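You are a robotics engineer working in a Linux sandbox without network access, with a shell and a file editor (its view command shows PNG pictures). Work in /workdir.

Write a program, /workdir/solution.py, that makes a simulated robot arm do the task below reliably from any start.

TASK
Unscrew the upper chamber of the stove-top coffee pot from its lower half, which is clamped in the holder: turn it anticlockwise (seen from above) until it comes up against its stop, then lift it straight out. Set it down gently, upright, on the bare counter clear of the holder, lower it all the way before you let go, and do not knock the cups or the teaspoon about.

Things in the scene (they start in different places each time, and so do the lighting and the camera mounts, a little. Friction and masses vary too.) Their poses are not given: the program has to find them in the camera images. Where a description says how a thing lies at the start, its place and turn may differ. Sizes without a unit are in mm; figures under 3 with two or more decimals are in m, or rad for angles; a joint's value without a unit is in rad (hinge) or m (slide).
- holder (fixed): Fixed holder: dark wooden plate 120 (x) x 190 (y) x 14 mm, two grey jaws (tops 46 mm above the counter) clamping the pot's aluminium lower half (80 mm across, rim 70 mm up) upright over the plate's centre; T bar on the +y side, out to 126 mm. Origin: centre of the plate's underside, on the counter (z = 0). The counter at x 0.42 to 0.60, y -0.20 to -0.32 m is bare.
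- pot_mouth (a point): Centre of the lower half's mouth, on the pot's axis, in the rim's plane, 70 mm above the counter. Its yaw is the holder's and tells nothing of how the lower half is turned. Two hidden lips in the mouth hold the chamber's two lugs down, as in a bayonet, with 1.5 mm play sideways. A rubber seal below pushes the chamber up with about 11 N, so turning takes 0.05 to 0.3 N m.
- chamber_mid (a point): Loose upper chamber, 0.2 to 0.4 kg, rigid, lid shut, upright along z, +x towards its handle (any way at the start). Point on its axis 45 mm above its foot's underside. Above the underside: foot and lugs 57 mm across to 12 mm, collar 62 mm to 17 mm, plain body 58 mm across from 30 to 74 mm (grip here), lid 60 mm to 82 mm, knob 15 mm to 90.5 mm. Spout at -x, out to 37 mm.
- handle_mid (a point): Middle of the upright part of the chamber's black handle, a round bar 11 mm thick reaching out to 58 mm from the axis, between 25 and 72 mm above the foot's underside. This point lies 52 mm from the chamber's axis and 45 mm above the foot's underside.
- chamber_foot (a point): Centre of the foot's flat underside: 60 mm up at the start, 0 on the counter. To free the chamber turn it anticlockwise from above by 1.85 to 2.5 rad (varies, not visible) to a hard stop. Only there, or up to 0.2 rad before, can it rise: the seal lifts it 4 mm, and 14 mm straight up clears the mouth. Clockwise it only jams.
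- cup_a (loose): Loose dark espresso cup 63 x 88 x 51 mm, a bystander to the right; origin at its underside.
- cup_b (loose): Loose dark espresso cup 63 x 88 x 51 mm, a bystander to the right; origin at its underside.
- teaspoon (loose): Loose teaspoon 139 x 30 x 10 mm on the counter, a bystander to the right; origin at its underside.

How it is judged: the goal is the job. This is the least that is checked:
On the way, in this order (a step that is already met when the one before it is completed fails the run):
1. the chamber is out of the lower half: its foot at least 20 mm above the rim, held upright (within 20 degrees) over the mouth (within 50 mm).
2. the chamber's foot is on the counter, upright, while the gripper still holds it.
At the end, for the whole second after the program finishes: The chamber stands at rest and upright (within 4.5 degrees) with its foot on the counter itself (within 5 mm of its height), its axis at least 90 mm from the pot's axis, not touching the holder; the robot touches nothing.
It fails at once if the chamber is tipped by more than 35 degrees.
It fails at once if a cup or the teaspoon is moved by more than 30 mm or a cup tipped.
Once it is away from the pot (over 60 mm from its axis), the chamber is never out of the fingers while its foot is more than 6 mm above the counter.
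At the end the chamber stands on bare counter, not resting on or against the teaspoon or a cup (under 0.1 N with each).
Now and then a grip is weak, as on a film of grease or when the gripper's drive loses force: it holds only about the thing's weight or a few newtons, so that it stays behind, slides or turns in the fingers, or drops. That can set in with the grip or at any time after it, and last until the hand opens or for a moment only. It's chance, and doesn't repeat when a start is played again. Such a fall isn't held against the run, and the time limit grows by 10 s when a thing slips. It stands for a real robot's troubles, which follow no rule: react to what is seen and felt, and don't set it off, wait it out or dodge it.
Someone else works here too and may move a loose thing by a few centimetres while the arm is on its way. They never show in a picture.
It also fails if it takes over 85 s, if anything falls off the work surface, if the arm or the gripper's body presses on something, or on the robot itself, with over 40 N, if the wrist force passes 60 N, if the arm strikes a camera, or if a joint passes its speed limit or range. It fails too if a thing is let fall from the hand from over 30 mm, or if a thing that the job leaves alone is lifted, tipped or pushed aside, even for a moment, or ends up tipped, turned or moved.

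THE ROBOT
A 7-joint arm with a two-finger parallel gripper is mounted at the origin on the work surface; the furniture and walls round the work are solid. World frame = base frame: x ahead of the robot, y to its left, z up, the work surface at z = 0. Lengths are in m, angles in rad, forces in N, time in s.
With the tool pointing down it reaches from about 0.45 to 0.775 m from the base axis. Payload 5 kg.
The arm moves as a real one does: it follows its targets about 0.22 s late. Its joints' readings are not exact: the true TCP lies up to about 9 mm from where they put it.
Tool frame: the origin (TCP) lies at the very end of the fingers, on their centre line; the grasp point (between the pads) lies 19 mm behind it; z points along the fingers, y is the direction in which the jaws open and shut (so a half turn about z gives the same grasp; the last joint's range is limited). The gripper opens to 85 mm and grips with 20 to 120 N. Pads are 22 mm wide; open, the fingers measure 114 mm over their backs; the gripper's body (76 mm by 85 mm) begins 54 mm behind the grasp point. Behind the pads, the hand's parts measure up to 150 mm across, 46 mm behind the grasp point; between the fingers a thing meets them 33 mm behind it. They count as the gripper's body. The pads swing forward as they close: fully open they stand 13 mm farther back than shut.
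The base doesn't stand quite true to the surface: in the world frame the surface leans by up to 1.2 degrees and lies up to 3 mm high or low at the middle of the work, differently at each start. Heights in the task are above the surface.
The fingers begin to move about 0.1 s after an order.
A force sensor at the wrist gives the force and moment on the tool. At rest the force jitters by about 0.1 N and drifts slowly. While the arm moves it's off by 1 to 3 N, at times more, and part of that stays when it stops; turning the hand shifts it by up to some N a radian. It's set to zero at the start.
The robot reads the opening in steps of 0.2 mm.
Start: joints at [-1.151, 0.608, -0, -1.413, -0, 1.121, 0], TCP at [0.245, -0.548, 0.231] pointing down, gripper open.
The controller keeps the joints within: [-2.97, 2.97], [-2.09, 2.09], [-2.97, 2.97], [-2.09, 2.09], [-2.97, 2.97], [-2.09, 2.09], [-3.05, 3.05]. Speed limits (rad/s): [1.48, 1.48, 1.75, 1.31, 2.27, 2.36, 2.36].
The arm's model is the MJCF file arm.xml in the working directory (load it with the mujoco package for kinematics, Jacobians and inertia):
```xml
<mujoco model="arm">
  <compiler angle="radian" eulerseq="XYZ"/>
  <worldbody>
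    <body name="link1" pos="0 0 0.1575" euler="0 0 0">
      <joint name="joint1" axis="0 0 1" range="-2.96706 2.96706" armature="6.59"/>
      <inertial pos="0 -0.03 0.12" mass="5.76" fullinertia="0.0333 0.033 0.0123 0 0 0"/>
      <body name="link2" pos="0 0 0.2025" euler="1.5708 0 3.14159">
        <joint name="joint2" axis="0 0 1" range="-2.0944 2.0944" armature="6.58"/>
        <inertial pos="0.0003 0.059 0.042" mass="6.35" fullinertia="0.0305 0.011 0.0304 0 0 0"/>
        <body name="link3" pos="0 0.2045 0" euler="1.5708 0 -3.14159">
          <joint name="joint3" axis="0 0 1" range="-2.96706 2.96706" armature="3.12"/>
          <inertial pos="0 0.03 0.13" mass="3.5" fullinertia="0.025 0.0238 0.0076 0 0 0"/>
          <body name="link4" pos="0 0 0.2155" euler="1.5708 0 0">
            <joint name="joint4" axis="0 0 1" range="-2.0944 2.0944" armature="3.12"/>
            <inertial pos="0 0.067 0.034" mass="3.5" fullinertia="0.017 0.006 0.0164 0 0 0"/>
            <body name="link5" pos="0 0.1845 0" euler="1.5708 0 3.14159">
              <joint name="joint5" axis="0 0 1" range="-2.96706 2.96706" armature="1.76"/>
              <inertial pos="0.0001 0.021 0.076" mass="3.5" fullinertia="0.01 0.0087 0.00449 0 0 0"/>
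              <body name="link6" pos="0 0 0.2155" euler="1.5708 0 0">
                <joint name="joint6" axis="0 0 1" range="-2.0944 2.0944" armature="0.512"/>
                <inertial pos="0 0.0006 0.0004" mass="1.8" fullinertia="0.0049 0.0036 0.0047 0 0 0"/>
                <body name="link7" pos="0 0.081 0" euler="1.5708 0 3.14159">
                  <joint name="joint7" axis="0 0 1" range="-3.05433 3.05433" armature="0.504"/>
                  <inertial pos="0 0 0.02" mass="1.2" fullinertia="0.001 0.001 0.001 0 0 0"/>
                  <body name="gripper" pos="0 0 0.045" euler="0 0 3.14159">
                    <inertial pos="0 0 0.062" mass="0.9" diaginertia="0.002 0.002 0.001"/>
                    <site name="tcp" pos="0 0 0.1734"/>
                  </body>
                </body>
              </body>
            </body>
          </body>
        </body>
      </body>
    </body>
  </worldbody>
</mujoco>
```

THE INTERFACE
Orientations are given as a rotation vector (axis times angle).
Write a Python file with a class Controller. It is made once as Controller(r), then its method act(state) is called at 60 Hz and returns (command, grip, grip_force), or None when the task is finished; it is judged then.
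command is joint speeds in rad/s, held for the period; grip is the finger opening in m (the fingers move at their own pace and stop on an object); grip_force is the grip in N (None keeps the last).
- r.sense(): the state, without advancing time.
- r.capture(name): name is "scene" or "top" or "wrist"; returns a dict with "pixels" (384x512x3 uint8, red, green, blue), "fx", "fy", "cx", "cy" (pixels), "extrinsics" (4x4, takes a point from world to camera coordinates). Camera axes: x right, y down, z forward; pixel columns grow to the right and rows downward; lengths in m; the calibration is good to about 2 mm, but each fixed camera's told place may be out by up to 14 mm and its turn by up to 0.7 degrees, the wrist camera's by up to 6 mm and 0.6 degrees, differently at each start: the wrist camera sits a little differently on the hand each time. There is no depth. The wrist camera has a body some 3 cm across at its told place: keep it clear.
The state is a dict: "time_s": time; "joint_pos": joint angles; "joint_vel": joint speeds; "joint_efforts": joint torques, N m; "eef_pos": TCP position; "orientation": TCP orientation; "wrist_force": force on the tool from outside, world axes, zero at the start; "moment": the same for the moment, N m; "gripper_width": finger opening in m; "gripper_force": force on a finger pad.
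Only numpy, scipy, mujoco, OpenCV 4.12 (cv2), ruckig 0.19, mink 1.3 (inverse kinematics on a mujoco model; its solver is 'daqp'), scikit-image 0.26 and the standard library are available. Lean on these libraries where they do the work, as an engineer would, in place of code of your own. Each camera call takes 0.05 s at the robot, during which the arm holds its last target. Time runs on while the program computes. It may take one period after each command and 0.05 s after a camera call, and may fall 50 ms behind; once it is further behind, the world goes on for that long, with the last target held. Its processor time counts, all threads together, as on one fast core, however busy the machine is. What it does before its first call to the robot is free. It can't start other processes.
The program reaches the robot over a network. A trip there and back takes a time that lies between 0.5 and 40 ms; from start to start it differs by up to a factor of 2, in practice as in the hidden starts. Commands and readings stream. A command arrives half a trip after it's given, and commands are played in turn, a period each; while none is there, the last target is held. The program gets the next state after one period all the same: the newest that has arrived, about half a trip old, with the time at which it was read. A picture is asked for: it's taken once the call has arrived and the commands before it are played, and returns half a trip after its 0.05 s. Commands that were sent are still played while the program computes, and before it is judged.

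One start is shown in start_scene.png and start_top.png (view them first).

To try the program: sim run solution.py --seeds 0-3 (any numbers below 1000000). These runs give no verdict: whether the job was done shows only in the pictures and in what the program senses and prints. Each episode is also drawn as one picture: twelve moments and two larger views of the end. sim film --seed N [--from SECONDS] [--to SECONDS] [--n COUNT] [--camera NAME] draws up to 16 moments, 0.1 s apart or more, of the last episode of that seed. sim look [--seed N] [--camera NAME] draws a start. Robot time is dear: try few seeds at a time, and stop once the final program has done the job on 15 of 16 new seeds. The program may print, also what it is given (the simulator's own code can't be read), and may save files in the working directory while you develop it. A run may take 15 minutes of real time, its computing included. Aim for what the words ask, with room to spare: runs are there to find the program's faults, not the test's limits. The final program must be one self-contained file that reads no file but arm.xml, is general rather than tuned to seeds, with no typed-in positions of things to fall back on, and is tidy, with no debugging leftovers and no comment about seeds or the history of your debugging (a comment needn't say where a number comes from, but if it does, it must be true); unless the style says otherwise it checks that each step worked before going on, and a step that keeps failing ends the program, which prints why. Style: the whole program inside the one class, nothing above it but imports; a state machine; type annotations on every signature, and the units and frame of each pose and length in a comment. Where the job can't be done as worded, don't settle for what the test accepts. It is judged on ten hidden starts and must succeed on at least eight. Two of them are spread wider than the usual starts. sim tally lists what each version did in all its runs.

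```bash
cd /workdir; ls -la; cat arm.xml | head -5; sim --help; nproc
```

View /workdir/start_scene.png

View /workdir/start_top.png

```text
total 636
drwxr-xr-x  3 agent agent   4096 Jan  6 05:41 .
drwxr-xr-x 23 root  root    4096 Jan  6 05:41 ..
-rw-r--r--  1 agent agent   2247 Jan  1  1970 arm.xml
drwxr-xr-x  2 agent agent   4096 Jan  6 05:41 pics
-rw-r--r--  1 agent agent 325897 Jan  1  1970 start_scene.png
-rw-r--r--  1 agent agent 303411 Jan  1  1970 start_top.png
<mujoco model="arm">
  <compiler angle="radian" eulerseq="XYZ"/>
  <worldbody>
    <body name="link1" pos="0 0 0.1575" euler="0 0 0">
      <joint name="joint1" axis="0 0 1" range="-2.96706 2.96706" armature="6.59"/>
usage: sim [-h] {run,look,film,tally} ...

positional arguments:
  {run,look,film,tally}

options:
  -h, --help            show this help message and exit
4
```

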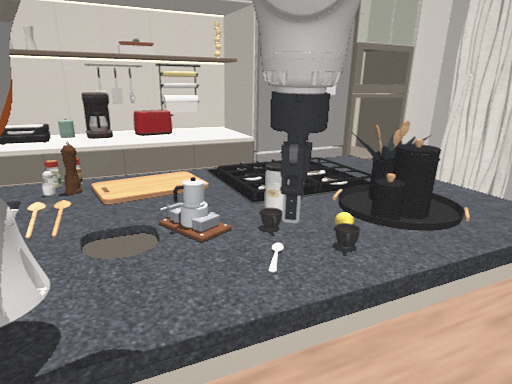

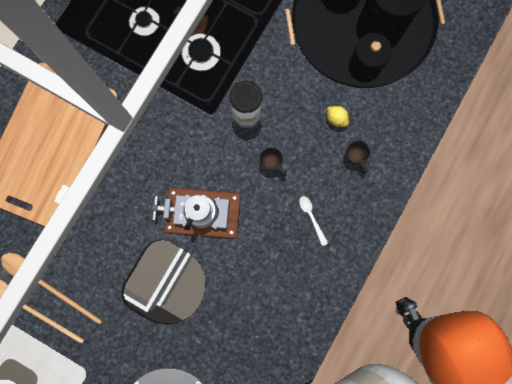

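```bash
cd /workdir; ls pics; for c in run look film tally; do sim $c --help; done; python -c "import sys;print(sys.version)"; python -c "import matplotlib, PIL"
```

```bash
cd /workdir; for s in 1 2 3 4; do sim look --seed $s; done; sim look --seed 1 --camera wrist; ls pics
```

```text
usage: sim run [-h] [--seeds SEEDS] [--film] program

positional arguments:
  program

options:
  -h, --help     show this help message and exit
  --seeds SEEDS
  --film
usage: sim look [-h] [--seed SEED] [--camera CAMERA]

options:
  -h, --help       show this help message and exit
  --seed SEED
  --camera CAMERA
usage: sim film [-h] [--seed SEED] [--from START] [--to STOP] [--n N]
                [--camera CAMERA]

options:
  -h, --help       show this help message and exit
  --seed SEED
  --from START
  --to STOP
  --n N
  --camera CAMERA
usage: sim tally [-h] [program]

positional arguments:
  program

options:
  -h, --help  show this help message and exit
3.13.15 (main, Aug  5 2026, 12:25:43) [GCC 15.3.0]
Traceback (most recent call last):
  File "<string>", line 1, in <module>
    import matplotlib, PIL
ModuleNotFoundError: No module named 'matplotlib'
```

```text
picture: /workdir/pics/look_1.png
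picture: /workdir/pics/look_2.png
picture: /workdir/pics/look_3.png
picture: /workdir/pics/look_4.png
picture: /workdir/pics/look_5.png
look_1.png
look_2.png
look_3.png
look_4.png
look_5.png
```

View /workdir/pics/look_1.png

View /workdir/pics/look_2.png

View /workdir/pics/look_5.png

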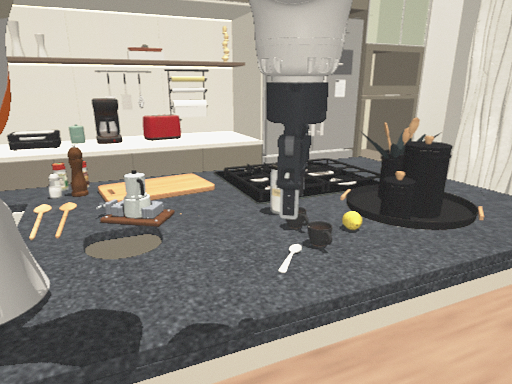

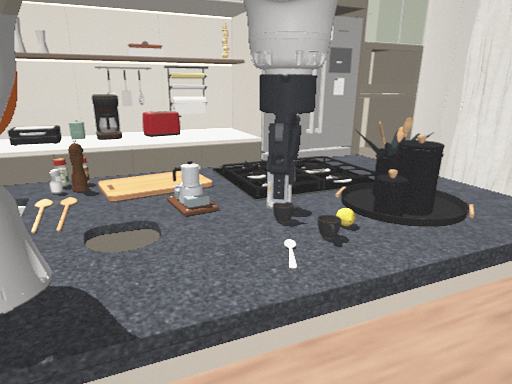

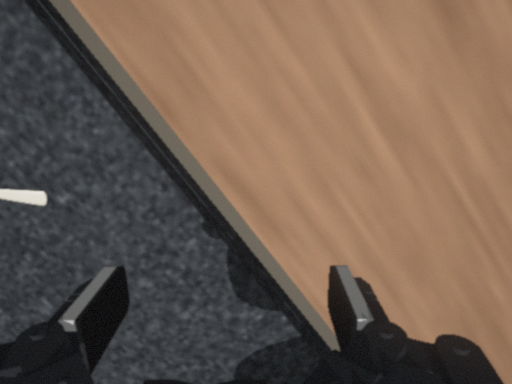

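```bash
cd /workdir; for s in 1 2 3 4 5 6 7 8 9 10 11 12; do sim look --seed $s --camera top; done; 
mkdir -p dev; cat > dev/probe.py <<'E'
import numpy as np, pickle
class Controller:
    def __init__(s,r):
        s.r=r
    def act(s,st):
        np.set_printoptions(precision=4,suppress=True)
        print(st)
        for n in ['scene','top','wrist']:
            c=s.r.capture(n); print(n,{k:v for k,v in c.items() if k!='pixels'}); print(np.linalg.inv(c['extrinsics']))
        return None
E
sim run dev/probe.py --seeds 0
python - <<'E'
import cv2,numpy as np
ims=[cv2.imread(f'/workdir/pics/look_{i}.png') for i in range(6,18)]
cv2.imwrite('/workdir/dev/m.png',np.vstack([np.hstack(ims[i:i+4]) for i in (0,4,8)]))
E
```

View /workdir/dev/m.png

```text
picture: /workdir/pics/look_6.png
picture: /workdir/pics/look_7.png
picture: /workdir/pics/look_8.png
picture: /workdir/pics/look_9.png
picture: /workdir/pics/look_10.png
picture: /workdir/pics/look_11.png
picture: /workdir/pics/look_12.png
picture: /workdir/pics/look_13.png
picture: /workdir/pics/look_14.png
picture: /workdir/pics/look_15.png
picture: /workdir/pics/look_16.png
picture: /workdir/pics/look_17.png
seed 0: ran (1.53 s)
  peaks (forces smoothed over 0.04 s; joint_speed as a share of its limit): {'wrist_N': 0.03, 'joint_speed': 0.0}
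  printed:
    {'time_s': 0.0, 'joint_pos': array([-1.151 ,  0.6078,  0.    , -1.4132, -0.    ,  1.1206,  0.    ]), 'joint_vel': array([-0.0029, -0.0015, -0.0023, -0.0005,  0.0013,  0.0042,  0.0006]), 'joint_efforts': array([ -0.2275, -57.9949,  -0.5697,  23.8787,  -0.6354,   0.0064,
             0.0047]), 'eef_pos': array([ 0.2445, -0.5479,  0.2313]), 'orientation': array([ 2.6355, -1.7098,  0.0001]), 'wrist_force': array([0., 0., 0.]), 'moment': array([-0.002 , -0.0013, -0.003 ]), 'gripper_force': 0.0, 'gripper_width': 0.08531000000000001}
    scene {'fx': 357.2416839849302, 'fy': 357.2416839849302, 'cx': 251.93902030730575, 'cy': 200.76573968670985, 'extrinsics': array([[ 0.5882, -0.8074, -0.0465, -0.5272],
           [-0.2661, -0.139 , -0.9539,  0.2064],
           [ 0.7637,  0.5734, -0.2966,  0.7131],
           [ 0.    ,  0.    ,  0.    ,  1.    ]])}
    [[ 0.5882 -0.2661  0.7637 -0.1795]
     [-0.8074 -0.139   0.5734 -0.8059]
     [-0.0465 -0.9539 -0.2966  0.3839]
     [ 0.      0.      0.      1.    ]]
    top {'fx': 532.6946919867349, 'fy': 532.6946919867349, 'cx': 255.38129297153378, 'cy': 187.47016727514384, 'extrinsics': array([[-0.0031, -0.9999, -0.0095, -0.2073],
           [-0.9877,  0.0045, -0.1562,  0.6009],
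           [ 0.1563,  0.0089, -0.9877,  1.3171],
           [ 0.    ,  0.    ,  0.    ,  1.    ]])}
    [[-0.0031 -0.9877  0.1563  0.3871]
     [-0.9999  0.0045  0.0089 -0.2218]
     [-0.0095 -0.1562 -0.9877  1.3928]
     [ 0.      0.      0.      1.    ]]
    wrist {'fx': 345.3598614104743, 'fy': 345.3598614104743, 'cx': 260.99110221836924, 'cy': 194.76903935398747, 'extrinsics': array([[-0.913 , -0.4081, -0.0007, -0.0101],
           [-0.3885,  0.8686,  0.3076,  0.5321],
           [-0.1249,  0.2811, -0.9515,  0.5631],
           [ 0.    ,  0.    ,  0.    ,  1.    ]])}
    [[-0.913  -0.3885 -0.1249  0.2679]
     [-0.4081  0.8686  0.2811 -0.6246]
     [-0.0007  0.3076 -0.9515  0.3721]
     [ 0.      0.      0.      1.    ]]
1 run
```

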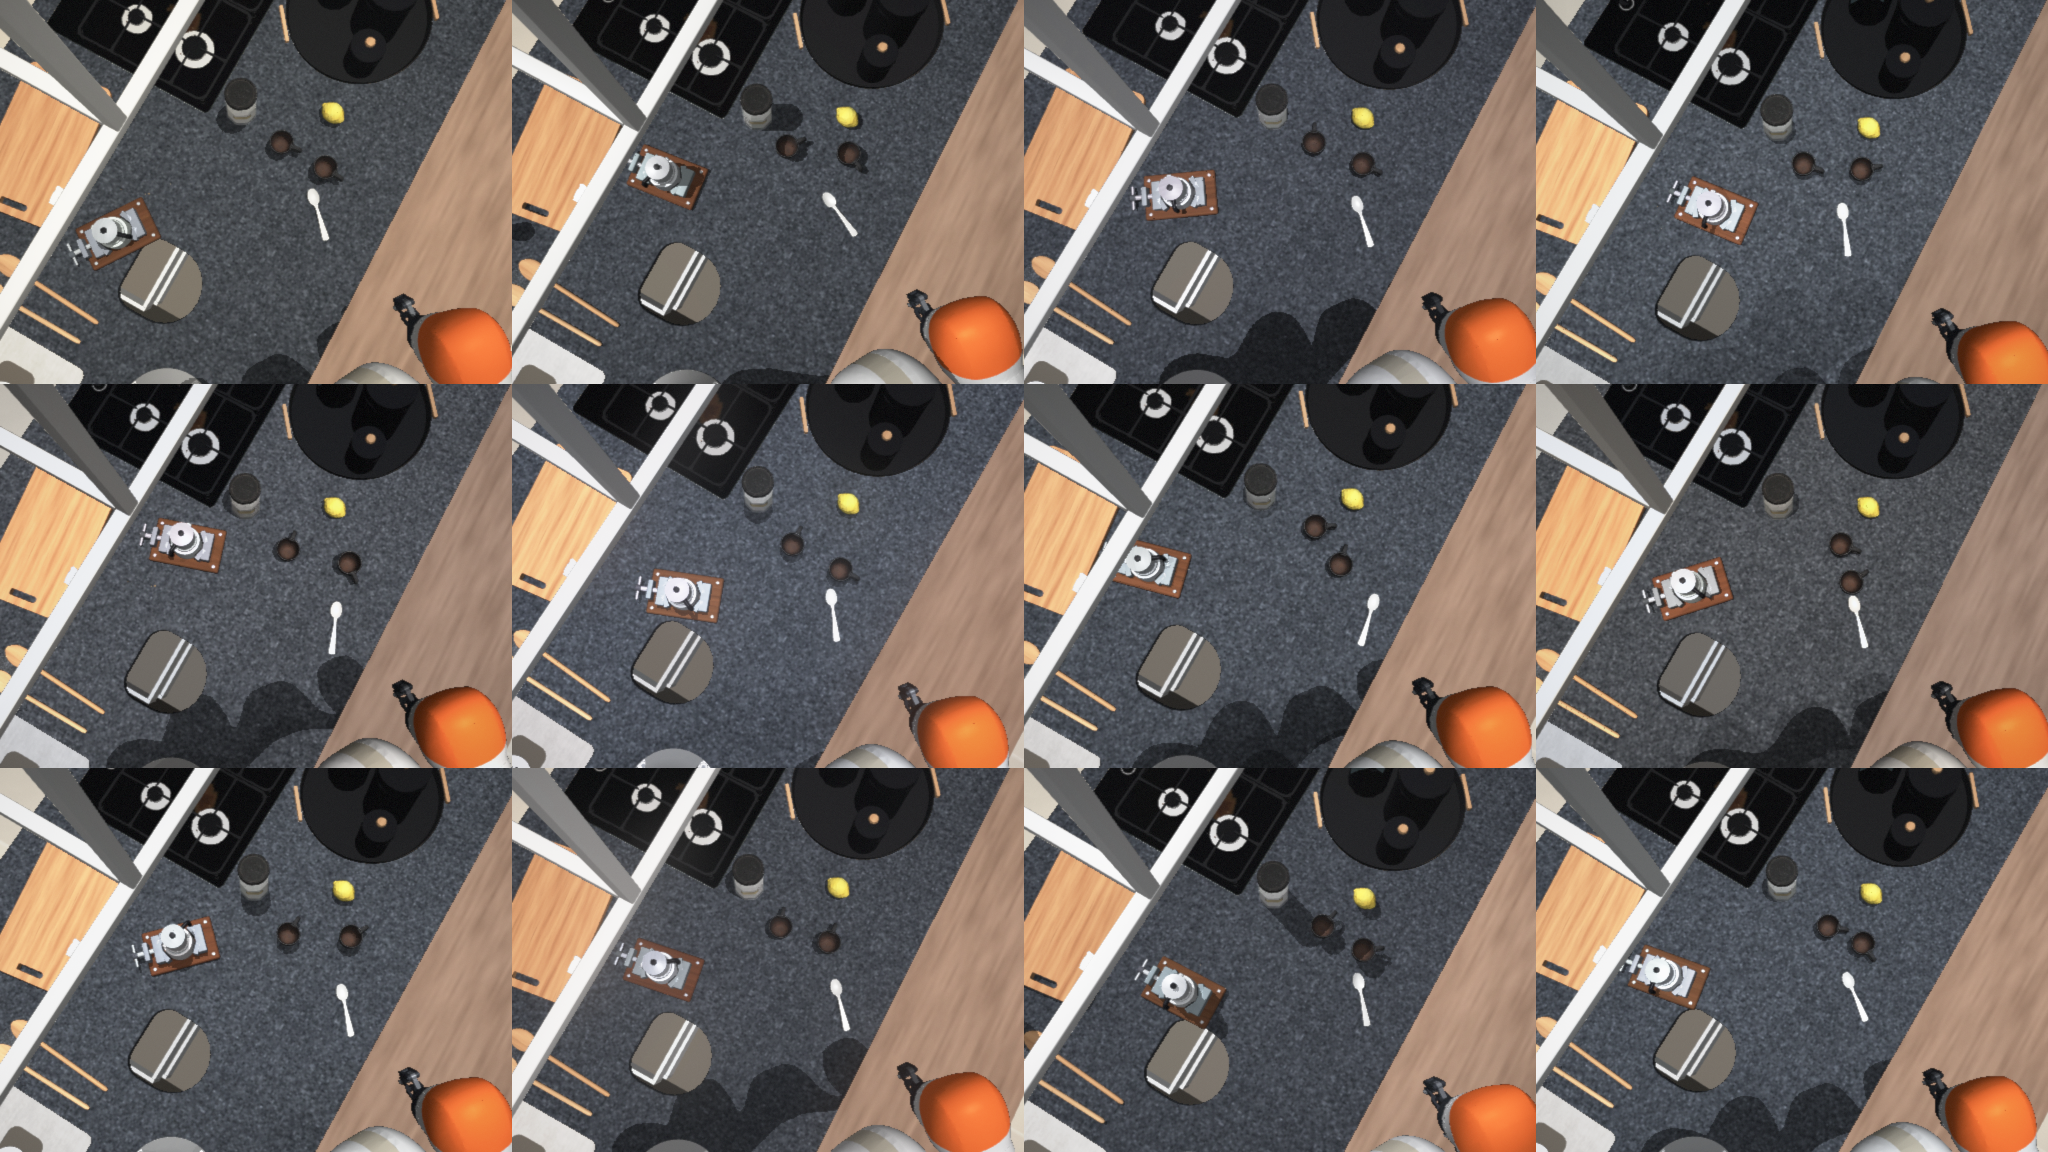

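```bash
cd /workdir; cat > dev/plate.py <<'E'
import cv2,numpy as np
out=[]
for i in range(6,18):
    im=cv2.imread(f'/workdir/pics/look_{i}.png')
    h=cv2.cvtColor(cv2.GaussianBlur(im,(3,3),0),cv2.COLOR_BGR2HSV)
    m=((h[...,0]<13)|(h[...,0]>175))&(h[...,1]>95)&(h[...,2]>45)&(h[...,2]<175)
    sub=h[130:280,60:240][m[130:280,60:240]]
    print(np.percentile(sub,[5,50,95],axis=0).T.tolist())
    o=im.copy(); o[m]=(0,255,0); out.append(o)
cv2.imwrite('/workdir/dev/m.png',np.vstack([np.hstack(out[i:i+4]) for i in (0,4,8)]))
E
python dev/plate.py
```

View /workdir/dev/m.png

```text
[[10.0, 11.0, 11.0], [104.0, 135.0, 139.0], [83.0, 106.0, 116.0]]
[[10.0, 10.0, 11.0], [104.0, 134.0, 138.0], [57.7, 107.0, 122.0]]
[[9.0, 10.0, 10.0], [102.1, 127.0, 131.0], [91.1, 122.0, 134.0]]
[[9.0, 10.0, 10.0], [104.0, 133.0, 136.0], [97.0, 136.0, 151.0]]
[[10.0, 10.0, 11.0], [103.6, 137.0, 140.0], [91.0, 123.0, 138.0]]
[[9.0, 10.0, 10.0], [98.0, 114.0, 119.0], [104.0, 137.5, 146.0]]
[[9.0, 10.0, 11.0], [104.0, 137.0, 139.0], [97.0, 129.0, 149.0]]
[[9.0, 10.0, 10.0], [104.5, 143.0, 147.0], [90.0, 135.0, 149.0]]
[[9.0, 10.0, 10.0], [104.0, 137.0, 141.0], [71.0, 120.0, 138.0]]
[[8.0, 8.0, 9.0], [98.95, 112.5, 121.0], [98.0, 109.0, 116.0]]
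[[10.0, 11.0, 11.0], [101.0, 129.0, 134.0], [65.0, 100.0, 116.0]]
[[10.0, 11.0, 12.0], [102.0, 130.0, 133.0], [89.0, 121.0, 132.0]]
```

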